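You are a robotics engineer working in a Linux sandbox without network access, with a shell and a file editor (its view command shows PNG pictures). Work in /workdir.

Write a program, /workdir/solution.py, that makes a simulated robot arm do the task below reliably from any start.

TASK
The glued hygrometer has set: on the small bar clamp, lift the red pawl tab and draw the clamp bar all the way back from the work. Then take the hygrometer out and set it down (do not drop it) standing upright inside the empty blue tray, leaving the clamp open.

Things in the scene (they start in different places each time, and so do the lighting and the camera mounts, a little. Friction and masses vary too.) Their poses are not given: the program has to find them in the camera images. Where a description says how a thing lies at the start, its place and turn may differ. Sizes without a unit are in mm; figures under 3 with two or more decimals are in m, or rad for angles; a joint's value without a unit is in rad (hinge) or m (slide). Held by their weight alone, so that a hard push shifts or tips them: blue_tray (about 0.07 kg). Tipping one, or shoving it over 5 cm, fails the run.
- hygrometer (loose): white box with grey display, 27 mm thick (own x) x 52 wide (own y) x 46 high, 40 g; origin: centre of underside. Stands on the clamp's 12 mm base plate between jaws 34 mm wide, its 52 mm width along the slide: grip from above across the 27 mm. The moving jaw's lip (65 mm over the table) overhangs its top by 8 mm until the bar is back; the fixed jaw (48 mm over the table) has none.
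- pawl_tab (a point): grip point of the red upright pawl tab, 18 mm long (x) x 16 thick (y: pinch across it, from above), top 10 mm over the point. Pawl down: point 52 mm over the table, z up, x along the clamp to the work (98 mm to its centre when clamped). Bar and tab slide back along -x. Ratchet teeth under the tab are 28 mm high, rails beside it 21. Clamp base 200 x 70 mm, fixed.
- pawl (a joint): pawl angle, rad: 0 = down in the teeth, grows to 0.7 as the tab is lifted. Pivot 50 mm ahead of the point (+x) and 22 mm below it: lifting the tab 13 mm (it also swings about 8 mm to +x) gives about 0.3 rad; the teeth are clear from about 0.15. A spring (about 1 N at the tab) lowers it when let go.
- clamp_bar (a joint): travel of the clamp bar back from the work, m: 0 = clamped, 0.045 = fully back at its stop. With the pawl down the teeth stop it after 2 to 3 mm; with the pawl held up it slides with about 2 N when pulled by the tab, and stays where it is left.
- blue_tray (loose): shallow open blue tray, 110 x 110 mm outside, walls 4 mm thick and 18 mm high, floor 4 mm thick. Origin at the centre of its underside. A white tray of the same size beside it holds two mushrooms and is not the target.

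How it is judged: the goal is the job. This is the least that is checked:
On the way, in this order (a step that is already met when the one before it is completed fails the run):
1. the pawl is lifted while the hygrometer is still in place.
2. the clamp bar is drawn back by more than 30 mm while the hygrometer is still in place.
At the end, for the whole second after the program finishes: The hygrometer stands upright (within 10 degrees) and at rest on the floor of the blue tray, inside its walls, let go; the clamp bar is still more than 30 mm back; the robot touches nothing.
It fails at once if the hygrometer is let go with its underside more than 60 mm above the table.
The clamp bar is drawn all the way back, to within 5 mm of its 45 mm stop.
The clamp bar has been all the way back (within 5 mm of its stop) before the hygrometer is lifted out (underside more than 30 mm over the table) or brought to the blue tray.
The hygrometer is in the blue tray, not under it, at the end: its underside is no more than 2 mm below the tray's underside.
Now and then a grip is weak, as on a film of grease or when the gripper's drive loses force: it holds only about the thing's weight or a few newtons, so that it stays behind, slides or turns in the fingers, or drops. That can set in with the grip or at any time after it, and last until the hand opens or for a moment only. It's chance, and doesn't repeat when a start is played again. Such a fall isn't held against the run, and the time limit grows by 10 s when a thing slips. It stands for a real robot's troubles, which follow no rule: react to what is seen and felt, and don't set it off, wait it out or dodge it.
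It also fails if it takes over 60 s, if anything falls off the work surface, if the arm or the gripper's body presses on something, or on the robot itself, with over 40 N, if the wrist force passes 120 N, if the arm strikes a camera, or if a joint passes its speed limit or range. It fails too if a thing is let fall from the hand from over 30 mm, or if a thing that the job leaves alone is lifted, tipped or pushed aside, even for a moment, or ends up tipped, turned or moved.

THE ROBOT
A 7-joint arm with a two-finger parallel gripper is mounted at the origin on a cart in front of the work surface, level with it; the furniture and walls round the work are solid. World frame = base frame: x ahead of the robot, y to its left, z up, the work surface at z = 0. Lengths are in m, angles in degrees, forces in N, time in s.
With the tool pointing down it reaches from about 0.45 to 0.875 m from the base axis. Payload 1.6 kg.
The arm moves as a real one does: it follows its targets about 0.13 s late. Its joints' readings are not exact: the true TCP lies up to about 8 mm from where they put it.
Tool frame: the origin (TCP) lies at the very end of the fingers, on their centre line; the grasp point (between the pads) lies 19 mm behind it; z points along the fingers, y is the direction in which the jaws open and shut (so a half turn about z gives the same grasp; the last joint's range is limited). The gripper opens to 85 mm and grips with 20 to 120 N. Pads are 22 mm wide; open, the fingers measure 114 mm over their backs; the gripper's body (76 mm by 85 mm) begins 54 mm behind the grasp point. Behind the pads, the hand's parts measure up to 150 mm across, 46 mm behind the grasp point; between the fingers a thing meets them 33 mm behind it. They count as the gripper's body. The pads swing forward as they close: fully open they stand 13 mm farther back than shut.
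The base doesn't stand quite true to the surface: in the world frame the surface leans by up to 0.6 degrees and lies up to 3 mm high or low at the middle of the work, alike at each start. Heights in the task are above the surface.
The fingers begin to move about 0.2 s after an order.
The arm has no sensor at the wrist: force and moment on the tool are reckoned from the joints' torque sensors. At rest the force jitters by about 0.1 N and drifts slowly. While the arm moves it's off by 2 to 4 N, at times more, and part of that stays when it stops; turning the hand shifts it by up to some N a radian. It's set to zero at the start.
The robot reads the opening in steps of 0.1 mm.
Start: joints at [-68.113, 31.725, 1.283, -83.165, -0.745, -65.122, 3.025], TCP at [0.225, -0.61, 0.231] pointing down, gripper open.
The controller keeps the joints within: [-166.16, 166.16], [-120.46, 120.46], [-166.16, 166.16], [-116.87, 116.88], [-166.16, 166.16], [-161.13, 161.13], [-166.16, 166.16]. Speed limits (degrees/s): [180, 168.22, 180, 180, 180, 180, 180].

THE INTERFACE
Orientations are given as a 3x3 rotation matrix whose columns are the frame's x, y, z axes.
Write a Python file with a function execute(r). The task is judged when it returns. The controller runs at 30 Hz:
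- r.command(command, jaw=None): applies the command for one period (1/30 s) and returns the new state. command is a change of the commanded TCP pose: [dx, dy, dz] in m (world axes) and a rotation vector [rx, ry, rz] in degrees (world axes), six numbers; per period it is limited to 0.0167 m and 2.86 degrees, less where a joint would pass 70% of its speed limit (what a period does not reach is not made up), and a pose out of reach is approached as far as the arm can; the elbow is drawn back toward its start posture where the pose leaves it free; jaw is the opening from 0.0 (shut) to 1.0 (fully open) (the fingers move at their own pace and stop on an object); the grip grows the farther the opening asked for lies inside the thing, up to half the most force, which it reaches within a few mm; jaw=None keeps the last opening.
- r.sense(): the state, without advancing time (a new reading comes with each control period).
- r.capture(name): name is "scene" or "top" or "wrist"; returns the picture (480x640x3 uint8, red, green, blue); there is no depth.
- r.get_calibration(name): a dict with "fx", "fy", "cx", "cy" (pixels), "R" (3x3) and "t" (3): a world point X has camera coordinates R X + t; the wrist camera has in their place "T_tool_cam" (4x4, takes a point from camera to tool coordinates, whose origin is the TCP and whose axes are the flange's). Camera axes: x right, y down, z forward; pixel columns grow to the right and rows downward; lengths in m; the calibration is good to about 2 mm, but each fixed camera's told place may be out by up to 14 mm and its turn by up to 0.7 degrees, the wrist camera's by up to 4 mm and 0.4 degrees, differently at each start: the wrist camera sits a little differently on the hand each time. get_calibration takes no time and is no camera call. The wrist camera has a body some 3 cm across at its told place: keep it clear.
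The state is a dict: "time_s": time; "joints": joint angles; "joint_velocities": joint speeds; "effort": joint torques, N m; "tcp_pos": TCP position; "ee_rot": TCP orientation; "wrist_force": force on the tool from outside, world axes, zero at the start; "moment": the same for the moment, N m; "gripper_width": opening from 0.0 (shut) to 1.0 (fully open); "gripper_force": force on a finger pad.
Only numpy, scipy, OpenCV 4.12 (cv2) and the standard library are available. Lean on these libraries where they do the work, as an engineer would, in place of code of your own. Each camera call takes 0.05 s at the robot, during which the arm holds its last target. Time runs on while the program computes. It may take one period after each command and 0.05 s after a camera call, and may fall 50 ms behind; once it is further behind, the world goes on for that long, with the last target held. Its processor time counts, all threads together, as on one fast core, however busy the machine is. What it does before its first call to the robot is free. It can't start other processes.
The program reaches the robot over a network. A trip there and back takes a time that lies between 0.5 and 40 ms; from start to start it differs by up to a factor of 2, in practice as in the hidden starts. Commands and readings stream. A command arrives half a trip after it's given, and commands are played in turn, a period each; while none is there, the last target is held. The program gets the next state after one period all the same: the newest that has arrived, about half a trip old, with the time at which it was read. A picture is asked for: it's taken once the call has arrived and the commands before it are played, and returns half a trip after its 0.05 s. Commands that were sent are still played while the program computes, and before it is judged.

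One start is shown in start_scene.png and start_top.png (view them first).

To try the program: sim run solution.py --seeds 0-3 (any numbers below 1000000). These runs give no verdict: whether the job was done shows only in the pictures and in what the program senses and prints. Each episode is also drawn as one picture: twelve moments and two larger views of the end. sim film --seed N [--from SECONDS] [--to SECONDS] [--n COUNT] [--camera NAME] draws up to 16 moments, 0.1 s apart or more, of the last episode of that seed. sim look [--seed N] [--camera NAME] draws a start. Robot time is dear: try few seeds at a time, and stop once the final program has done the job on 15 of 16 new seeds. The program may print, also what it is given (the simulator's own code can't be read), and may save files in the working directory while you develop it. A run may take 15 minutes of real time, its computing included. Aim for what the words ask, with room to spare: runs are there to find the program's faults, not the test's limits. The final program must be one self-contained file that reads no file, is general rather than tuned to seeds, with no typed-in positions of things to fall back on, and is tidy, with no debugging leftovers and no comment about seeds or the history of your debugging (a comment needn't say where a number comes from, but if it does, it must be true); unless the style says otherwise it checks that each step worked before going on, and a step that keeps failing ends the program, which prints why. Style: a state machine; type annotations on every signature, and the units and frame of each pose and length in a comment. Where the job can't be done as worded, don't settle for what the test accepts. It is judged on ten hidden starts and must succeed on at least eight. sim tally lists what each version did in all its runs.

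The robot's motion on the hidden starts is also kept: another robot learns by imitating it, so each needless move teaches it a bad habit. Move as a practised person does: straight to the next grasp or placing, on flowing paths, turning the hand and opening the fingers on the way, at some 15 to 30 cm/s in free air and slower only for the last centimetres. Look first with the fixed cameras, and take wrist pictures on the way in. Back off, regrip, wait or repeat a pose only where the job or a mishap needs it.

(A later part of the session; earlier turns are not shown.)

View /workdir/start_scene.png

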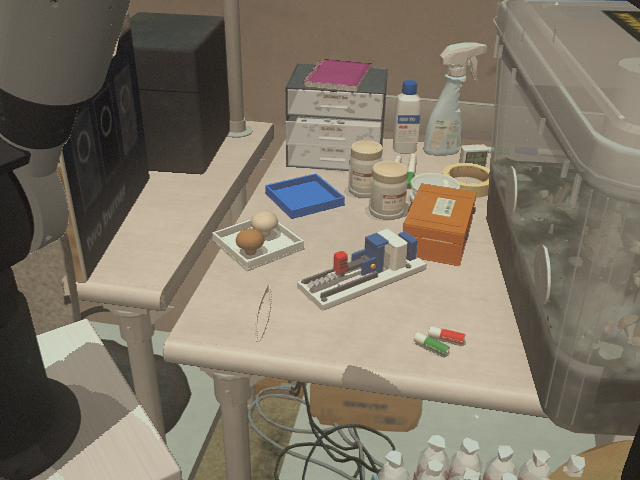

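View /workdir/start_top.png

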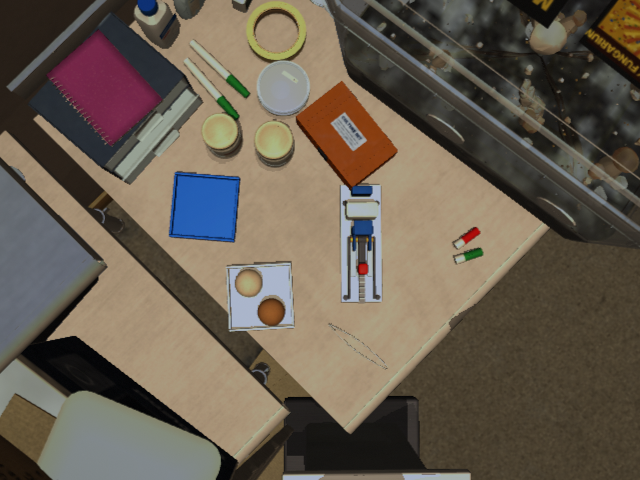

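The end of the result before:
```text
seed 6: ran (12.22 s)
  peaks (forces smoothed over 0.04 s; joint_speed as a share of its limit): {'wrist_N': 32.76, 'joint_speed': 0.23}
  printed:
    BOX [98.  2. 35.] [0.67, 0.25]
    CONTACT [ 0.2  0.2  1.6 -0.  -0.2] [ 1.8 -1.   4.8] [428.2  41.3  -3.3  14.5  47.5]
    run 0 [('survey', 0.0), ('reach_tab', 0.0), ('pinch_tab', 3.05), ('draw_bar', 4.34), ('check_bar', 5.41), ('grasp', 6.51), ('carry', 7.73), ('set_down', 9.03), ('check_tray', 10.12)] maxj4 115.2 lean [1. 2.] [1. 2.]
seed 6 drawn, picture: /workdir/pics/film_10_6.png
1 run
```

View /workdir/pics/film_10_6.png

```bash
cd /workdir; cat > show.py <<'E'
import pickle,sys,cv2,numpy as np
np.set_printoptions(precision=1,suppress=True,linewidth=170)
d=pickle.load(open(f'data/run{sys.argv[1]}.pkl','rb'))
a,b=float(sys.argv[2]),float(sys.argv[3]);P=d['log'][0][0]['tcp_pos']*0+np.array([0.2253,-.6097,.2312])
for s,c,j,st in d['log']:
    P=P+c[:3]
    if a<=s['time_s']<=b: print(f"{s['time_s']:.3f} {st:9s}",s['tcp_pos']*1000,(P-s['tcp_pos'])*1000,'v',round(np.linalg.norm(c[:3])*3e4),'F',s['wrist_force'],'w',round(s['gripper_width']*85,1),round(s['gripper_force'],1),'j4',s['joints'][3].round(1))
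for p in d['pics']: print(p['name'],p['step'],p['before']['time_s'],p['after']['time_s'],d['log'][min(p['i'],len(d['log'])-1)][0]['time_s'])
t=[p['im'] for p in d['pics'][2:]]
while len(t)%2:t.append(t[0]*0)
cv2.imwrite('pics/m.png',np.vstack([np.hstack(t[i:i+2]) for i in range(0,len(t),2)])[...,::-1])
E
python3 show.py 0 2.7 10.3
```

View /workdir/pics/m.png

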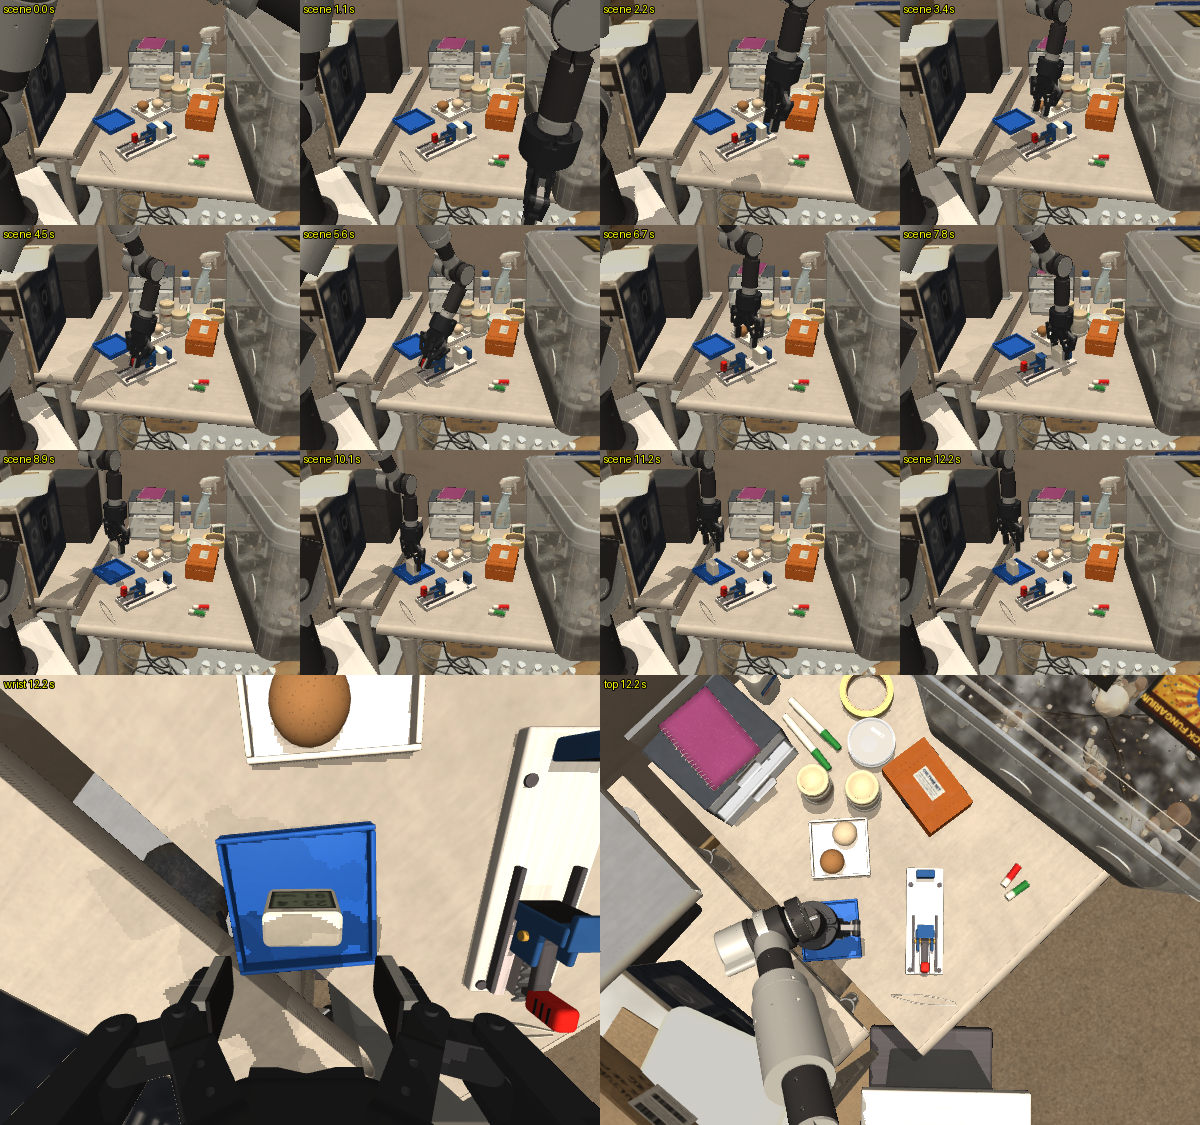

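```text
2.717 reach_tab [431.2 -46.1 192.2] [10.6 33.3 -9.1] v 261 F [-4.3 -1.2  1.5] w 38.0 0.0 j4 -110.6
2.750 reach_tab [433.9 -38.  190.4] [10.4 33.3 -9.8] v 261 F [-4.9 -1.2  0.4] w 38.0 0.0 j4 -110.4
2.783 reach_tab [436.5 -29.9 188.6] [ 10.   33.2 -10.7] v 262 F [-4.9 -1.4 -0. ] w 38.0 0.0 j4 -110.1
2.817 reach_tab [439.  -21.8 186.5] [  9.6  33.  -11.8] v 262 F [-5.  -0.4  1.7] w 38.0 0.0 j4 -109.8
2.850 reach_tab [441.4 -13.8 184.3] [  9.1  32.7 -13.1] v 262 F [-3.7 -0.8  0.6] w 38.0 0.0 j4 -109.6
2.883 reach_tab [443.8  -5.8 181.8] [  8.2  31.7 -14.6] v 245 F [-4.2 -1.   1.3] w 38.0 0.0 j4 -109.3
2.917 reach_tab [446.    2.1 179. ] [  6.9  29.6 -16.1] v 219 F [-4.1 -1.4  1.4] w 38.0 0.0 j4 -109.0
2.950 reach_tab [447.7   9.8 176. ] [  5.6  26.4 -17.5] v 192 F [-4.2 -0.4  0.6] w 38.0 0.0 j4 -108.8
2.983 reach_tab [449.3  17.2 172.4] [  3.7  22.1 -18.6] v 166 F [-4.6 -1.3  1.5] w 38.0 0.0 j4 -108.6
3.017 reach_tab [450.7  23.8 168.4] [  1.6  16.9 -19.1] v 143 F [-4.5  0.2  0.8] w 38.0 0.0 j4 -108.5
3.050 reach_tab [451.5  29.6 164.1] [ -0.2  11.6 -18.5] v 116 F [-3.1  0.2  1.8] w 38.0 0.0 j4 -108.4
3.142 pinch_tab [452.1  39.9 152.9] [ -1.7   1.5 -11. ] v 118 F [-3.5  0.3  0.2] w 38.0 0.0 j4 -108.6
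3.175 pinch_tab [451.5  41.2 149.9] [ -2.3   0.6 -12.9] v 149 F [-3.7  0.   0.7] w 38.0 0.0 j4 -108.7
3.208 pinch_tab [451.2  41.7 147.3] [ -3.3   0.5 -15.8] v 172 F [-4.3 -0.2  1.9] w 38.0 0.0 j4 -108.8
3.242 pinch_tab [450.9  41.8 144.5] [ -4.4   0.7 -18.7] v 173 F [-3.7 -0.4  1.8] w 38.0 0.0 j4 -109.0
3.275 pinch_tab [450.4  41.7 141.2] [ -5.3   1.  -20.9] v 173 F [-4.4 -1.8  1.5] w 38.0 0.0 j4 -109.2
3.308 pinch_tab [449.7  41.7 137.1] [ -6.    1.4 -22.4] v 173 F [-3.3 -0.9  1.5] w 38.0 0.0 j4 -109.5
3.342 pinch_tab [448.5  41.8 132.4] [ -6.3   1.6 -23.3] v 173 F [-4.5 -0.8  1.5] w 38.0 0.0 j4 -109.8
3.375 pinch_tab [447.2  41.9 127.3] [ -6.5   1.8 -23.8] v 173 F [-5.  -0.9  2. ] w 38.0 0.0 j4 -110.2
3.408 pinch_tab [445.8  42.1 122. ] [ -6.5   1.8 -24. ] v 173 F [-3.4 -0.8  1.5] w 38.0 0.0 j4 -110.5
3.442 pinch_tab [444.4  42.2 116.4] [ -6.6   1.8 -24.1] v 173 F [-5.  -1.   1.4] w 38.0 0.0 j4 -110.9
3.475 pinch_tab [443.   42.4 110.8] [ -6.7   1.8 -24.1] v 173 F [-5.3 -0.8  2.1] w 38.0 0.0 j4 -111.2
3.508 pinch_tab [441.5  42.6 105.2] [ -6.8   1.8 -24. ] v 173 F [-4.2 -0.8  0.8] w 38.0 0.0 j4 -111.6
3.542 pinch_tab [440.1  42.7  99.6] [ -7.    1.8 -24. ] v 173 F [-4.4 -1.2  1.1] w 38.0 0.0 j4 -111.9
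3.575 pinch_tab [438.6  42.8  94. ] [ -7.1   1.8 -23.9] v 173 F [-5.  -0.6  1.5] w 38.0 0.0 j4 -112.2
3.608 pinch_tab [437.1  43.   88.4] [ -7.2   1.7 -23.9] v 173 F [-5.2 -2.7  1. ] w 38.0 0.0 j4 -112.6
3.642 pinch_tab [435.5  43.1  82.8] [ -7.3   1.6 -23.8] v 173 F [-4.8 -0.6  0.2] w 38.0 0.0 j4 -112.9
3.675 pinch_tab [434.   43.3  77.3] [ -7.4   1.4 -23.8] v 173 F [-4.  -0.1 -0.1] w 38.0 0.0 j4 -113.2
3.708 pinch_tab [432.4  43.4  71.7] [ -7.5   1.3 -23.8] v 173 F [-5.  -0.5  1.6] w 38.0 0.0 j4 -113.5
3.742 pinch_tab [430.8  43.5  66.2] [ -7.6   1.2 -23.6] v 169 F [-5.3 -1.3  0.5] w 38.0 0.0 j4 -113.8
3.775 pinch_tab [429.2  43.6  60.6] [ -7.3   1.1 -22.6] v 141 F [-4.3 -1.5  0.5] w 38.0 0.0 j4 -114.1
3.808 pinch_tab [427.5  43.7  55.2] [ -6.7   1.  -20.6] v 109 F [-3.4 -1.2  0.9] w 38.0 0.0 j4 -114.3
3.842 pinch_tab [425.8  43.7  49.9] [ -5.8   1.  -17.8] v 78 F [-4.6 -0.5 -0.5] w 38.0 0.0 j4 -114.6
3.875 pinch_tab [424.1  43.6  45. ] [ -4.5   1.1 -14.3] v 43 F [-5.  -0.7  1.1] w 38.0 0.0 j4 -114.8
3.908 pinch_tab [422.6  43.5  40.7] [ -3.2   1.1 -10.6] v 20 F [-4.9  0.1 -0.5] w 38.0 0.0 j4 -114.9
3.942 pinch_tab [421.3  43.5  37.2] [-1.9  1.2 -7.1] v 0 F [-5.   0.4 -1.1] w 38.0 0.0 j4 -115.0
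3.975 pinch_tab [420.3  43.6  34.5] [-0.9  1.1 -4.4] v 0 F [-5.  -0.4 -0.6] w 38.0 0.0 j4 -115.1
4.008 pinch_tab [419.6  43.7  32.7] [-0.3  1.  -2.6] v 0 F [-5.2 -1.2  0.4] w 38.0 0.0 j4 -115.1
4.042 pinch_tab [419.4  43.9  31.6] [ 0.   0.8 -1.5] v 0 F [-4.4 -1.   1. ] w 38.0 0.0 j4 -115.2
4.075 pinch_tab [419.3  44.1  31.1] [ 0.1  0.6 -1. ] v 0 F [-4.1 -0.7  1.8] w 38.0 0.0 j4 -115.2
4.108 pinch_tab [419.2  44.2  30.8] [ 0.2  0.4 -0.8] v 0 F [-4.1 -1.1  1.7] w 38.0 0.0 j4 -115.2
4.142 pinch_tab [419.1  44.4  30.8] [ 0.3  0.3 -0.7] v 0 F [-4.1 -0.9  1.6] w 35.6 0.0 j4 -115.2
4.175 pinch_tab [419.   44.4  30.8] [ 0.4  0.3 -0.7] v 0 F [-4.3 -1.3  1. ] w 30.9 0.0 j4 -115.2
4.208 pinch_tab [418.9  44.4  30.9] [ 0.5  0.3 -0.8] v 0 F [-4.  -1.2  1.3] w 26.0 0.0 j4 -115.1
4.242 pinch_tab [418.9  44.4  31. ] [ 0.5  0.3 -0.9] v 0 F [-3.6 -3.5  1.7] w 21.1 2.2 j4 -115.1
4.275 pinch_tab [418.8  42.9  31.1] [ 0.5  1.8 -1. ] v 0 F [ -4.8 -21.7   3. ] w 16.2 10.7 j4 -115.1
4.308 pinch_tab [418.9  41.8  31.1] [ 0.5  2.9 -1.1] v 0 F [-5.5 -4.2  4.8] w 15.0 63.8 j4 -115.1
4.342 pinch_tab [418.9  42.   31.2] [ 0.5  2.6 -1.1] v 0 F [-5.3 -7.7  4.8] w 15.0 63.8 j4 -115.0
4.375 draw_bar  [418.9  42.1  31.2] [ 0.5  2.6 -0.8] v 7 F [-6.2 -8.7  5.2] w 15.0 64.0 j4 -115.0
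4.408 draw_bar  [418.9  42.   31.2] [ 0.6  2.6 -0.6] v 8 F [-5.6 -8.8  4.8] w 15.0 64.0 j4 -115.0
4.442 draw_bar  [418.9  42.   31.2] [ 0.7  2.6 -0. ] v 19 F [-5.6 -9.4  3.4] w 15.0 63.8 j4 -114.9
4.475 draw_bar  [418.9  42.   31.4] [0.8 2.6 0.6] v 25 F [-5.5 -9.9 -0.1] w 15.0 63.5 j4 -114.8
4.508 draw_bar  [419.   42.   31.8] [0.9 2.6 1.1] v 27 F [-4.5 -9.8 -1.7] w 15.0 63.3 j4 -114.6
4.542 draw_bar  [419.   42.1  32.3] [1.  2.6 1.5] v 27 F [-4.2 -9.3 -2.5] w 15.0 62.9 j4 -114.3
4.575 draw_bar  [419.1  42.1  32.9] [1.1 2.6 1.8] v 27 F [ -5.1 -11.9  -4.1] w 15.0 62.6 j4 -113.8
4.608 draw_bar  [419.1  42.1  33.6] [1.3 2.6 2. ] v 27 F [ -5.8 -10.5  -4.3] w 15.0 62.6 j4 -113.2
4.642 draw_bar  [419.2  42.   34.3] [1.4 2.7 2.2] v 27 F [-5.8 -8.4 -3.9] w 15.0 62.8 j4 -112.6
4.675 draw_bar  [419.2  42.   35. ] [1.5 2.7 2.3] v 27 F [-6.  -8.4 -0.4] w 15.0 63.1 j4 -111.9
4.708 draw_bar  [419.3  42.   35.8] [1.7 2.7 2.4] v 27 F [-7.1 -8.6  0.8] w 15.0 63.3 j4 -111.2
4.742 draw_bar  [419.4  42.   36.6] [1.8 2.7 2.5] v 27 F [-7.1 -8.2  2.5] w 15.0 63.4 j4 -110.5
4.775 draw_bar  [419.5  42.   37.5] [1.9 2.7 2.5] v 27 F [-7.7 -9.   3.6] w 15.0 63.5 j4 -109.8
4.808 draw_bar  [419.6  42.   38.4] [1.9 2.7 2.5] v 27 F [-7.4 -7.6  3.2] w 15.0 63.5 j4 -109.1
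4.842 draw_bar  [419.8  42.   39.2] [2.  2.7 2.5] v 27 F [-6.7 -7.3  3.5] w 15.0 63.5 j4 -108.4
4.875 draw_bar  [420.   42.   40.1] [1.9 2.7 2.5] v 26 F [-8.1 -7.8  3.7] w 15.0 63.5 j4 -107.7
4.908 draw_bar  [420.1  42.1  41. ] [1.4 2.7 2.4] v 27 F [-7.3 -8.4  4.1] w 15.0 63.5 j4 -107.0
4.942 draw_bar  [420.3  42.1  41.8] [-0.   2.6  2.3] v 43 F [-7.6 -8.9  4.5] w 15.0 63.5 j4 -106.3
4.975 draw_bar  [420.5  42.1  42.6] [-2.6  2.6  2. ] v 74 F [-7.6 -9.7  5.1] w 15.0 63.6 j4 -105.6
5.008 draw_bar  [420.6  42.1  43.3] [-6.2  2.5  1.6] v 104 F [-5.9 -7.8  7.1] w 15.0 63.9 j4 -105.0
5.042 draw_bar  [420.6  42.1  43.7] [-9.8  2.5  1.3] v 109 F [-1.6 -7.7 11.6] w 15.0 64.6 j4 -104.5
5.075 draw_bar  [419.8  42.1  44.1] [-12.6   2.4   1. ] v 110 F [-2.2 -8.4 16.2] w 15.0 65.2 j4 -104.2
5.108 draw_bar  [417.9  42.1  44.5] [-14.4   2.4   0.7] v 110 F [-2.  -9.5 16.4] w 15.0 65.3 j4 -104.1
5.142 draw_bar  [415.6  42.1  44.8] [-15.7   2.3   0.4] v 110 F [-2.8 -9.1 15.8] w 15.0 65.1 j4 -104.3
5.175 draw_bar  [412.7  42.   45. ] [-16.6   2.3   0.2] v 110 F [-0.9 -8.2 16.9] w 15.0 65.4 j4 -104.5
5.208 draw_bar  [409.1  42.   45.3] [-16.6   2.3  -0.1] v 110 F [-3.3 -7.3 16.6] w 15.0 65.3 j4 -104.9
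5.242 draw_bar  [405.3  42.   45.5] [-16.5   2.2  -0.3] v 110 F [-1.9 -8.1 14.8] w 15.0 65.1 j4 -105.3
5.275 draw_bar  [401.6  42.   45.6] [-16.5   2.2  -0.4] v 110 F [-2.5 -7.2 13.6] w 15.0 65.1 j4 -105.8
5.308 draw_bar  [398.   42.   45.8] [-16.2   2.1  -0.5] v 103 F [-3.3 -6.  12.6] w 15.0 65.0 j4 -106.3
5.342 draw_bar  [394.4  42.   45.8] [-15.1   2.1  -0.6] v 75 F [-3.6 -6.3 11.7] w 15.0 64.8 j4 -106.9
5.375 draw_bar  [390.8  42.   45.9] [-12.7   2.1  -0.6] v 33 F [-3.5 -6.6 10.6] w 15.0 64.6 j4 -107.4
5.408 draw_bar  [387.5  42.   46. ] [-10.3   2.1  -0.7] v 28 F [-2.2 -6.1  8.8] w 15.0 64.4 j4 -107.9
5.442 check_bar [384.6  42.   46. ] [-7.4  2.1 -0.8] v 0 F [-3.1 -6.9  7.5] w 15.0 64.2 j4 -108.3
5.475 check_bar [382.4  41.9  46.1] [-5.2  2.1 -0.9] v 0 F [-3.3 -8.   6.3] w 15.0 64.0 j4 -108.6
5.508 check_bar [380.8  41.9  46.1] [-3.7  2.1 -0.9] v 0 F [-3.7 -6.7  6. ] w 15.0 64.0 j4 -108.8
5.542 check_bar [379.9  41.9  46.1] [-2.7  2.1 -0.9] v 0 F [-3.5 -8.1  5.2] w 15.0 64.0 j4 -108.9
5.575 check_bar [379.3  41.9  46.1] [-2.1  2.1 -0.8] v 0 F [-3.  -9.1  6.5] w 15.0 64.1 j4 -109.0
5.608 check_bar [379.   41.9  46. ] [-1.8  2.1 -0.8] v 0 F [-2.4 -8.3  7.4] w 15.0 64.1 j4 -109.0
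5.642 check_bar [378.8  42.1  45.9] [-1.6  2.  -0.7] v 0 F [-3.8 -2.6  1.2] w 17.5 0.1 j4 -109.1
5.675 check_bar [378.6  43.   45.8] [-1.4  1.1 -0.6] v 0 F [-3.5 -0.3  2.4] w 22.2 0.0 j4 -109.1
5.708 check_bar [378.3  43.7  45.8] [-0.8  0.4 -0. ] v 18 F [-4.3 -0.1  1.9] w 27.1 0.0 j4 -109.1
5.742 check_bar [378.1  44.   45.8] [0.1 0.  1.1] v 41 F [-5.1  0.   2.1] w 31.9 0.0 j4 -109.1
5.775 check_bar [378.1  44.2  45.8] [ 1.6 -0.1  3. ] v 72 F [-5.5 -0.1  1.7] w 37.0 0.0 j4 -109.1
5.808 check_bar [377.9  44.2  45.9] [ 3.8 -0.1  5.5] v 100 F [-5.5 -0.6  1.5] w 41.9 0.0 j4 -109.1
5.842 check_bar [377.8  44.2  46.4] [ 6.6 -0.   8.2] v 123 F [-4.9 -0.7  1.2] w 46.9 0.0 j4 -109.1
5.875 check_bar [378.2  44.1  47.4] [ 9.5  0.1 10.6] v 143 F [-4.5 -0.3  1. ] w 51.8 0.0 j4 -109.0
5.908 check_bar [379.5  44.1  48.9] [12.2  0.2 12.7] v 159 F [-5.2 -0.7  0.8] w 56.7 0.0 j4 -108.8
5.942 check_bar [381.6  44.1  50.9] [14.4  0.3 14.2] v 168 F [-5.4 -0.   0.4] w 61.6 0.0 j4 -108.6
5.975 check_bar [384.4  44.1  53.5] [15.9  0.3 14.8] v 161 F [-4.6  0.2  0.8] w 66.2 0.0 j4 -108.5
6.008 check_bar [387.5  44.1  56.7] [17.   0.4 14.5] v 154 F [-5.8 -0.6  0.6] w 70.9 0.0 j4 -108.4
6.042 check_bar [391.4  44.1  60.1] [17.4  0.4 13.7] v 149 F [-4.7 -0.8  1.2] w 73.7 0.0 j4 -108.4
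6.075 check_bar [396.   44.2  63.5] [17.   0.4 12.6] v 144 F [-4.9 -1.6  2.6] w 74.0 0.0 j4 -108.4
6.108 check_bar [400.9  44.4  67. ] [16.4  0.2 11.2] v 141 F [-5.6 -0.3  1. ] w 74.0 0.0 j4 -108.4
6.142 check_bar [405.6  44.6  70.3] [15.9  0.1  9.8] v 139 F [-3.8 -0.4  1.3] w 74.0 0.0 j4 -108.6
6.175 check_bar [410.   44.7  73.3] [15.7  0.   8.4] v 137 F [-4.8 -0.8  0.3] w 74.0 0.0 j4 -108.7
6.208 check_bar [414.3  44.9  76. ] [15.6 -0.   7.3] v 135 F [-4.6 -0.6  3.1] w 74.0 0.0 j4 -109.0
6.242 check_bar [418.5  45.   78.4] [15.7 -0.1  6.2] v 134 F [-4.5  0.3  2.6] w 74.0 0.0 j4 -109.3
6.275 check_bar [422.6  45.2  80.5] [15.8 -0.2  5.3] v 134 F [-5.5 -0.5  0.9] w 74.0 0.0 j4 -109.6
6.308 check_bar [426.8  45.3  82.4] [16.  -0.3  4.5] v 134 F [-4.5 -0.7  0.5] w 74.0 0.0 j4 -109.9
6.342 check_bar [431.   45.5  84. ] [16.2 -0.4  3.7] v 134 F [-4.8 -1.1  0.8] w 74.0 0.0 j4 -110.2
6.375 check_bar [435.3  45.6  85.5] [16.4 -0.5  2.9] v 135 F [-5.7 -0.6  0.8] w 74.0 0.0 j4 -110.6
6.408 check_bar [439.5  45.7  86.7] [16.3 -0.5  2.1] v 126 F [-5.1 -1.4  0.6] w 74.0 0.0 j4 -110.9
6.442 check_bar [443.8  45.9  87.8] [15.6 -0.6  1.3] v 109 F [-5.1 -1.2  1.1] w 74.0 0.0 j4 -111.3
6.475 check_bar [448.1  45.9  88.8] [14.4 -0.6  0.4] v 92 F [-5.7 -0.2  0.6] w 74.0 0.0 j4 -111.7
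6.508 check_bar [452.2  45.9  89.6] [12.8 -0.6 -0.4] v 74 F [-5.8  0.6  0.5] w 74.0 0.0 j4 -112.0
6.600 grasp     [461.1  45.9  91.3] [ 7.6 -0.6 -2. ] v 110 F [-3.5 -0.9  0.5] w 74.0 0.0 j4 -112.7
6.633 grasp     [463.   45.9  91.6] [10.3 -0.6 -2.6] v 137 F [-6.4 -1.1  0.1] w 74.0 0.0 j4 -112.9
6.667 grasp     [464.9  45.9  91.8] [13.8 -0.7 -3.1] v 164 F [-4.9 -0.2  0.6] w 74.0 0.0 j4 -112.9
6.700 grasp     [467.   46.   91.6] [17.3 -0.8 -3.6] v 171 F [-4.3 -1.7  0.3] w 74.0 0.0 j4 -112.8
6.733 grasp     [470.2  46.   91.4] [19.8 -0.9 -4.4] v 171 F [-5.4 -0.2  1. ] w 74.0 0.0 j4 -112.6
6.767 grasp     [474.5  46.   91. ] [21.  -1.  -5.4] v 172 F [-5.  -0.1  0. ] w 74.0 0.0 j4 -112.3
6.800 grasp     [479.6  46.2  90.3] [21.3 -1.2 -6.7] v 172 F [-4.8 -0.5  0.1] w 74.0 0.0 j4 -111.9
6.833 grasp     [485.   46.4  89.3] [21.  -1.5 -8.2] v 172 F [-4.2 -0.7  0.2] w 74.0 0.0 j4 -111.5
6.867 grasp     [490.5  46.6  87.8] [ 20.2  -1.7 -10. ] v 173 F [-4.3 -0.4  1.1] w 74.0 0.0 j4 -111.0
6.900 grasp     [495.9  46.6  85.9] [ 19.   -1.7 -12.2] v 174 F [-4.4 -1.6  0.4] w 74.0 0.0 j4 -110.6
6.933 grasp     [501.1  46.4  83.4] [ 17.1  -1.6 -14.7] v 176 F [-3.1 -0.8  1.2] w 74.0 0.0 j4 -110.2
6.967 grasp     [505.9  46.3  80.4] [ 14.9  -1.5 -17. ] v 177 F [-4.3 -0.4 -0.3] w 74.0 0.0 j4 -109.9
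7.000 grasp     [510.3  46.   76.8] [ 12.4  -1.2 -18.9] v 177 F [-5.8 -1.4  1.7] w 74.0 0.0 j4 -109.6
7.033 grasp     [514.   45.8  72.6] [ 10.   -1.  -20.5] v 178 F [-5.  -0.4  0.6] w 74.0 0.0 j4 -109.4
7.067 grasp     [517.2  45.6  67.9] [  7.7  -0.9 -21.6] v 178 F [-3.6 -1.   0.1] w 74.0 0.0 j4 -109.2
7.100 grasp     [519.7  45.5  62.7] [  5.6  -0.7 -22.4] v 178 F [-4.3 -1.3  1.3] w 74.0 0.0 j4 -109.1
7.133 grasp     [521.6  45.4  57.2] [  3.8  -0.7 -22.3] v 162 F [-4.5 -1.4  0.7] w 74.0 0.0 j4 -109.0
7.167 grasp     [522.9  45.3  51.5] [  2.5  -0.6 -21. ] v 133 F [-4.7 -1.6  0.4] w 74.0 0.0 j4 -109.0
7.200 grasp     [524.1  45.2  45.8] [  1.4  -0.5 -18.7] v 103 F [-4.8 -1.1  0.6] w 74.0 0.0 j4 -109.0
7.233 grasp     [525.   45.2  40.4] [  0.4  -0.4 -15.8] v 74 F [-4.1 -0.1 -0.4] w 74.0 0.0 j4 -109.0
7.267 grasp     [525.6  45.1  35.4] [ -0.1  -0.4 -12.1] v 38 F [-4.4 -0.1  0.7] w 74.0 0.0 j4 -109.1
7.300 grasp     [525.6  44.9  31.1] [-0.2 -0.2 -8.4] v 21 F [-4.7  0.1  0.5] w 74.0 0.0 j4 -109.1
7.333 grasp     [525.4  44.7  27.5] [ 0.1  0.1 -4.9] v 0 F [-4.4 -0.6 -0.4] w 74.0 0.0 j4 -109.2
7.367 grasp     [525.1  44.5  24.9] [ 0.4  0.3 -2.3] v 0 F [-5.  -1.6 -0.3] w 74.0 0.0 j4 -109.2
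7.400 grasp     [524.9  44.3  23.3] [ 0.6  0.4 -0.7] v 0 F [-4.1 -0.9 -0.4] w 74.0 0.0 j4 -109.2
7.433 grasp     [524.9  44.2  22.6] [0.5 0.5 0.1] v 0 F [-4.  -0.1 -0.1] w 74.0 0.0 j4 -109.3
7.467 grasp     [525.1  44.   22.4] [0.3 0.7 0.2] v 0 F [-4.6 -0.9  0.4] w 74.0 0.0 j4 -109.3
7.500 grasp     [525.4  43.9  22.4] [0.  0.9 0.2] v 0 F [-4.4 -1.3  0.4] w 74.0 0.0 j4 -109.3
7.533 grasp     [525.6  43.7  22.5] [-0.1  1.1  0.1] v 0 F [-3.8 -1.5  0.3] w 71.6 0.0 j4 -109.3
7.567 grasp     [525.6  43.6  22.6] [-0.2  1.1  0.1] v 0 F [-3.9 -1.6  0.5] w 67.1 0.0 j4 -109.3
7.600 grasp     [525.7  43.6  22.7] [-0.2  1.1 -0. ] v 0 F [-3.9 -1.3  0.5] w 62.4 0.0 j4 -109.3
7.633 grasp     [525.7  43.7  22.8] [-0.2  1.  -0.1] v 0 F [-3.6 -1.3  1. ] w 57.5 0.0 j4 -109.3
7.667 grasp     [525.7  43.8  22.8] [-0.2  1.  -0.2] v 0 F [-3.6 -0.9  0.9] w 52.6 0.0 j4 -109.3
7.700 grasp     [526.   43.9  23.1] [-0.6  0.9 -0.5] v 0 F [-1.9  0.5 16.7] w 50.9 64.6 j4 -109.2
7.733 grasp     [526.   44.   23.2] [-0.6  0.8 -0.6] v 0 F [-4.7 -0.1  0.5] w 50.9 62.6 j4 -109.3
7.767 carry     [526.   44.1  23.3] [-0.6  0.6  0.7] v 40 F [-3.9 -0.5  0.2] w 50.9 62.6 j4 -109.3
7.800 carry     [525.9  44.3  23.3] [-0.5  0.5  2. ] v 40 F [-4.5 -0.5 -0. ] w 50.9 62.6 j4 -109.3
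7.833 carry     [525.9  44.4  23.3] [-0.4  0.4  4. ] v 62 F [-3.9  0.2 -0.5] w 50.9 62.6 j4 -109.3
7.867 carry     [525.6  44.4  23.6] [-0.1  0.3  7.3] v 105 F [-4.6 -0.2  0.1] w 50.9 62.6 j4 -109.3
7.900 carry     [525.   44.4  24.3] [ 0.5  0.4 11.1] v 136 F [-4.3 -1.4 -0.3] w 50.9 62.6 j4 -109.3
7.933 carry     [524.3  44.4  25.6] [ 1.1  0.4 15.4] v 168 F [-4.1 -0.7  0.1] w 50.9 62.6 j4 -109.3
7.967 carry     [523.7  44.3  27.8] [ 1.7  0.6 19.8] v 197 F [-5.6 -0.4 -0.5] w 50.9 62.6 j4 -109.2
8.000 carry     [523.4  44.3  31.1] [ 1.9  0.8 24.1] v 228 F [-3.6 -1.9 -1.1] w 50.9 62.6 j4 -109.2
8.033 carry     [523.4  44.4  35.5] [ 1.7  1.3 28.1] v 256 F [-5.4 -0.7 -1.7] w 50.9 62.6 j4 -109.1
8.067 carry     [523.5  44.5  41.1] [ 1.1  2.2 30.5] v 241 F [-5.  -0.7 -0.7] w 50.9 62.6 j4 -108.9
8.100 carry     [523.7  44.7  47.6] [ 0.2  3.7 30.7] v 210 F [-5.3 -1.9 -0.7] w 50.9 62.6 j4 -108.8
8.133 carry     [523.9  45.1  54.9] [-1.   5.8 28.8] v 180 F [-5.4 -1.6 -0.8] w 50.9 62.6 j4 -108.6
8.167 carry     [524.   45.8  62.5] [-2.6  8.4 25.1] v 160 F [-3.5 -1.8 -0.5] w 50.9 62.6 j4 -108.5
8.200 carry     [524.   47.   69.9] [-4.5 11.7 20.7] v 172 F [-5.3 -1.   1.2] w 50.9 62.6 j4 -108.3
8.233 carry     [523.7  48.8  76.7] [-6.8 15.7 16. ] v 202 F [-3.2 -1.2  0.3] w 50.9 62.6 j4 -108.2
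8.267 carry     [523.   51.4  82.4] [-9.2 20.2 11.5] v 233 F [-4.4 -1.   0.6] w 50.9 62.6 j4 -108.2
8.300 carry     [522.   55.   87.1] [-11.6  24.7   7.4] v 263 F [-4.1 -2.  -1. ] w 50.9 62.6 j4 -108.2
8.333 carry     [520.6  59.7  90.7] [-14.   28.5   4. ] v 282 F [-4.6 -1.7  1.4] w 50.9 62.6 j4 -108.3
8.367 carry     [518.5  65.6  93.1] [-15.6  31.3   1.6] v 282 F [-4.1 -2.3  0.4] w 50.9 62.6 j4 -108.4
8.400 carry     [515.6  72.4  94.5] [-16.4  33.1   0.1] v 282 F [-4.1 -1.7  0.8] w 50.9 62.6 j4 -108.7
8.433 carry     [512.2  80.   95.3] [-16.7  34.1  -0.7] v 282 F [-4.  -1.2  0.7] w 50.9 62.6 j4 -108.9
8.467 carry     [508.2  88.1  95.6] [-16.4  34.7  -1. ] v 282 F [-3.7 -1.4  0.1] w 50.9 62.6 j4 -109.2
8.500 carry     [504.2  96.5  95.8] [-16.1  35.   -1.1] v 282 F [-4.6 -1.2  0. ] w 50.9 62.6 j4 -109.5
8.533 carry     [500.3 105.   95.8] [-16.   35.   -1.1] v 282 F [-4.7 -1.   0.1] w 50.9 62.6 j4 -109.8
8.567 carry     [496.5 113.7  95.7] [-15.9  35.   -1.1] v 282 F [-4.6 -0.   0.4] w 50.9 62.6 j4 -110.0
8.600 carry     [492.8 122.4  95.7] [-15.9  34.9  -1. ] v 282 F [-4.5 -0.4  0. ] w 50.9 62.6 j4 -110.3
8.633 carry     [489.  131.1  95.7] [-15.8  34.9  -1. ] v 282 F [-4.1 -0.2 -1.3] w 50.9 62.6 j4 -110.5
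8.667 carry     [485.2 139.8  95.6] [-15.8  34.8  -1. ] v 282 F [-5.2 -1.1 -0.7] w 50.9 62.6 j4 -110.6
8.700 carry     [481.5 148.4  95.6] [-15.8  34.8  -1.1] v 282 F [-3.6 -1.   0.7] w 50.9 62.6 j4 -110.8
8.733 carry     [477.7 157.1  95.6] [-15.6  34.5  -1.8] v 273 F [-4.8 -0.9  0.6] w 50.9 62.6 j4 -110.9
8.767 carry     [474.  165.7  95.6] [-15.1  33.2  -3.3] v 244 F [-4.8 -0.6 -0.4] w 50.9 62.6 j4 -111.1
8.800 carry     [470.4 174.3  95.5] [-14.1  30.7  -5.6] v 213 F [-4.7 -1.4 -0.9] w 50.9 62.6 j4 -111.2
8.833 carry     [466.9 182.6  95.1] [-12.7  27.2  -8.8] v 189 F [-4.9 -0.6  0.2] w 50.9 62.6 j4 -111.2
8.867 carry     [463.8 190.5  94.5] [-11.2  23.1 -12.7] v 185 F [-4.4 -1.   1. ] w 50.9 62.6 j4 -111.3
8.900 carry     [461.1 197.5  93.3] [ -9.7  18.9 -17.5] v 203 F [-4.2 -0.5  0.4] w 50.9 62.6 j4 -111.4
8.933 carry     [458.7 203.7  91.2] [ -8.2  14.6 -22. ] v 206 F [-4.7 -0.   1.3] w 50.9 62.6 j4 -111.5
8.967 carry     [456.8 208.9  88. ] [ -6.6  10.2 -24.6] v 176 F [-3.3  0.3  1.5] w 50.9 62.6 j4 -111.6
9.000 carry     [455.2 213.   83.7] [ -5.2   6.5 -25.2] v 148 F [-4.9  0.1  1.7] w 50.9 62.6 j4 -111.7
9.033 carry     [453.9 215.9  78.5] [ -3.8   3.6 -23.8] v 116 F [-4.1 -0.2  0.8] w 50.9 62.6 j4 -111.9
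9.125 set_down  [450.8 219.1  63.6] [ -0.7   0.4 -12.2] v 96 F [-4.4 -0.5 -1. ] w 50.9 62.6 j4 -112.2
9.158 set_down  [450.  219.1  59.6] [  0.    0.4 -11.4] v 96 F [-5.7 -1.  -0.5] w 50.9 62.6 j4 -112.3
9.192 set_down  [449.7 219.   56.5] [  0.3   0.5 -11.5] v 96 F [-4.  -1.9 -2. ] w 50.9 62.6 j4 -112.4
9.225 set_down  [449.9 219.1  53.8] [  0.2   0.4 -12. ] v 96 F [-3.9 -2.2  1. ] w 50.9 62.6 j4 -112.5
9.258 set_down  [450.2 219.3  51.3] [ -0.1   0.2 -12.7] v 96 F [-3.4 -1.4  0.2] w 50.9 62.6 j4 -112.5
9.292 set_down  [450.4 219.5  48.7] [ -0.4   0.  -13.3] v 96 F [-3.8 -2.   0.4] w 50.9 62.6 j4 -112.6
9.325 set_down  [450.6 219.6  45.9] [ -0.6  -0.1 -13.8] v 96 F [-4.8 -1.4 -0.4] w 50.9 62.6 j4 -112.6
9.358 set_down  [450.6 219.6  42.9] [ -0.6  -0.1 -14. ] v 96 F [-4.3 -1.4  0.1] w 50.9 62.6 j4 -112.7
9.392 set_down  [450.6 219.6  39.7] [ -0.6  -0.1 -14. ] v 96 F [-3.8 -1.8 -0.5] w 50.9 62.6 j4 -112.7
9.425 set_down  [450.5 219.6  36.4] [ -0.5  -0.1 -13.6] v 88 F [-3.8 -1.9  1. ] w 50.9 62.6 j4 -112.8
9.458 set_down  [450.4 219.6  33.1] [ -0.4  -0.1 -12.3] v 61 F [-5.1 -1.  -0.3] w 50.9 62.6 j4 -112.9
9.492 set_down  [450.3 219.5  29.7] [ -0.3   0.  -10.1] v 33 F [-3.9 -0.7 -0.5] w 50.9 62.6 j4 -112.9
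9.525 set_down  [450.1 219.4  26.6] [-0.1  0.1 -7.6] v 20 F [-4.7 -1.1  0.1] w 50.9 62.6 j4 -113.0
9.558 set_down  [449.8 219.3  23.9] [ 0.2  0.3 -5.6] v 20 F [-3.7 -1.5  0.2] w 50.9 62.6 j4 -113.0
9.592 set_down  [449.6 219.1  21.7] [ 0.4  0.4 -4.1] v 20 F [-3.6 -0.7 -0.7] w 50.9 62.6 j4 -113.0
9.625 set_down  [449.5 219.1  20.1] [ 0.6  0.4 -3.1] v 20 F [-5.1 -1.9 -0.5] w 50.9 62.6 j4 -113.0
9.658 set_down  [449.5 219.1  19. ] [ 0.6  0.4 -2.6] v 20 F [-3.9 -0.7 -0.5] w 50.9 62.6 j4 -113.1
9.692 set_down  [449.6 219.2  18.2] [ 0.4  0.3 -2.5] v 20 F [-5.2 -0.8 -0.1] w 50.9 62.6 j4 -113.1
9.725 set_down  [449.8 219.4  17.6] [ 0.3  0.1 -2.6] v 20 F [-4.7 -0.3 -0.8] w 50.9 62.6 j4 -113.1
9.758 set_down  [450.  219.5  17.1] [ 0.1  0.  -2.8] v 20 F [-4.1 -1.2 -0.1] w 50.9 62.6 j4 -113.1
9.792 set_down  [450.1 219.6  16.6] [-0.1 -0.1 -3. ] v 20 F [-4.7 -1.4 -0.2] w 50.9 62.6 j4 -113.1
9.825 set_down  [450.2 219.7  16.3] [-0.2 -0.2 -3.3] v 20 F [-8.7 -2.1 22.6] w 51.0 65.1 j4 -113.1
9.858 set_down  [450.2 219.6  16.2] [-0.2 -0.1  0. ] v 98 F [-10.6   0.4  38.5] w 51.0 67.0 j4 -113.0
9.892 set_down  [450.2 219.6  16.3] [-0.2 -0.1  0. ] v 0 F [-10.8  -0.4  35.4] w 51.0 66.9 j4 -113.0
9.925 set_down  [450.2 219.6  16.3] [-0.1 -0.1 -0. ] v 0 F [-9.2  0.1 25.1] w 51.0 65.9 j4 -113.0
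9.958 set_down  [450.2 219.6  16.3] [-0.1 -0.1 -0.1] v 0 F [-7.1 -0.2 12.6] w 50.9 64.4 j4 -113.1
9.992 set_down  [450.2 219.7  16.4] [-0.1 -0.1 -0.1] v 0 F [-6.2  0.1  9.8] w 50.9 64.1 j4 -113.1
10.025 set_down  [450.2 219.7  16.4] [-0.1 -0.1 -0.1] v 0 F [-5.6  0.3  8.4] w 50.9 63.9 j4 -113.1
10.058 set_down  [450.1 219.6  16.4] [-0.1 -0.1 -0.1] v 0 F [-5.4  0.7  7. ] w 50.9 63.7 j4 -113.1
10.092 set_down  [450.  219.6  16.3] [ 0. -0. -0.] v 0 F [-6.  -0.1  0. ] w 53.4 0.0 j4 -113.1
10.125 set_down  [450.1 219.6  16.4] [-0.1 -0.1 -0.1] v 0 F [-4.4  0.2  1.2] w 57.9 0.0 j4 -113.1
10.158 check_tray [450.1 219.5  16.3] [-0.  -0.   0.5] v 17 F [-4.8 -0.6  1.2] w 62.7 0.0 j4 -113.1
10.192 check_tray [450.  219.5  16.4] [0.  0.  1.8] v 41 F [-4.8 -0.7  1.2] w 67.1 0.0 j4 -113.1
10.225 check_tray [450.1 219.4  16.4] [-0.   0.1  4.2] v 72 F [-4.4 -0.7  1.2] w 67.9 0.0 j4 -113.1
10.258 check_tray [449.8 219.3  16.5] [0.2 0.2 7.5] v 101 F [-4.  -0.7 -0.4] w 67.9 0.0 j4 -113.1
10.292 check_tray [449.3 219.   17. ] [ 0.7  0.5 11.3] v 130 F [-5.1 -0.9 -0.1] w 67.9 0.0 j4 -113.1
top survey 0.0 0.0583 0.15
wrist survey 0.0583 0.1167 0.15
wrist reach_tab 3.05 3.1083 3.1417
wrist check_bar 6.5083 6.5667 6.6
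wrist carry 9.0333 9.0917 9.125
wrist check_tray 10.8583 10.925 10.8583
```

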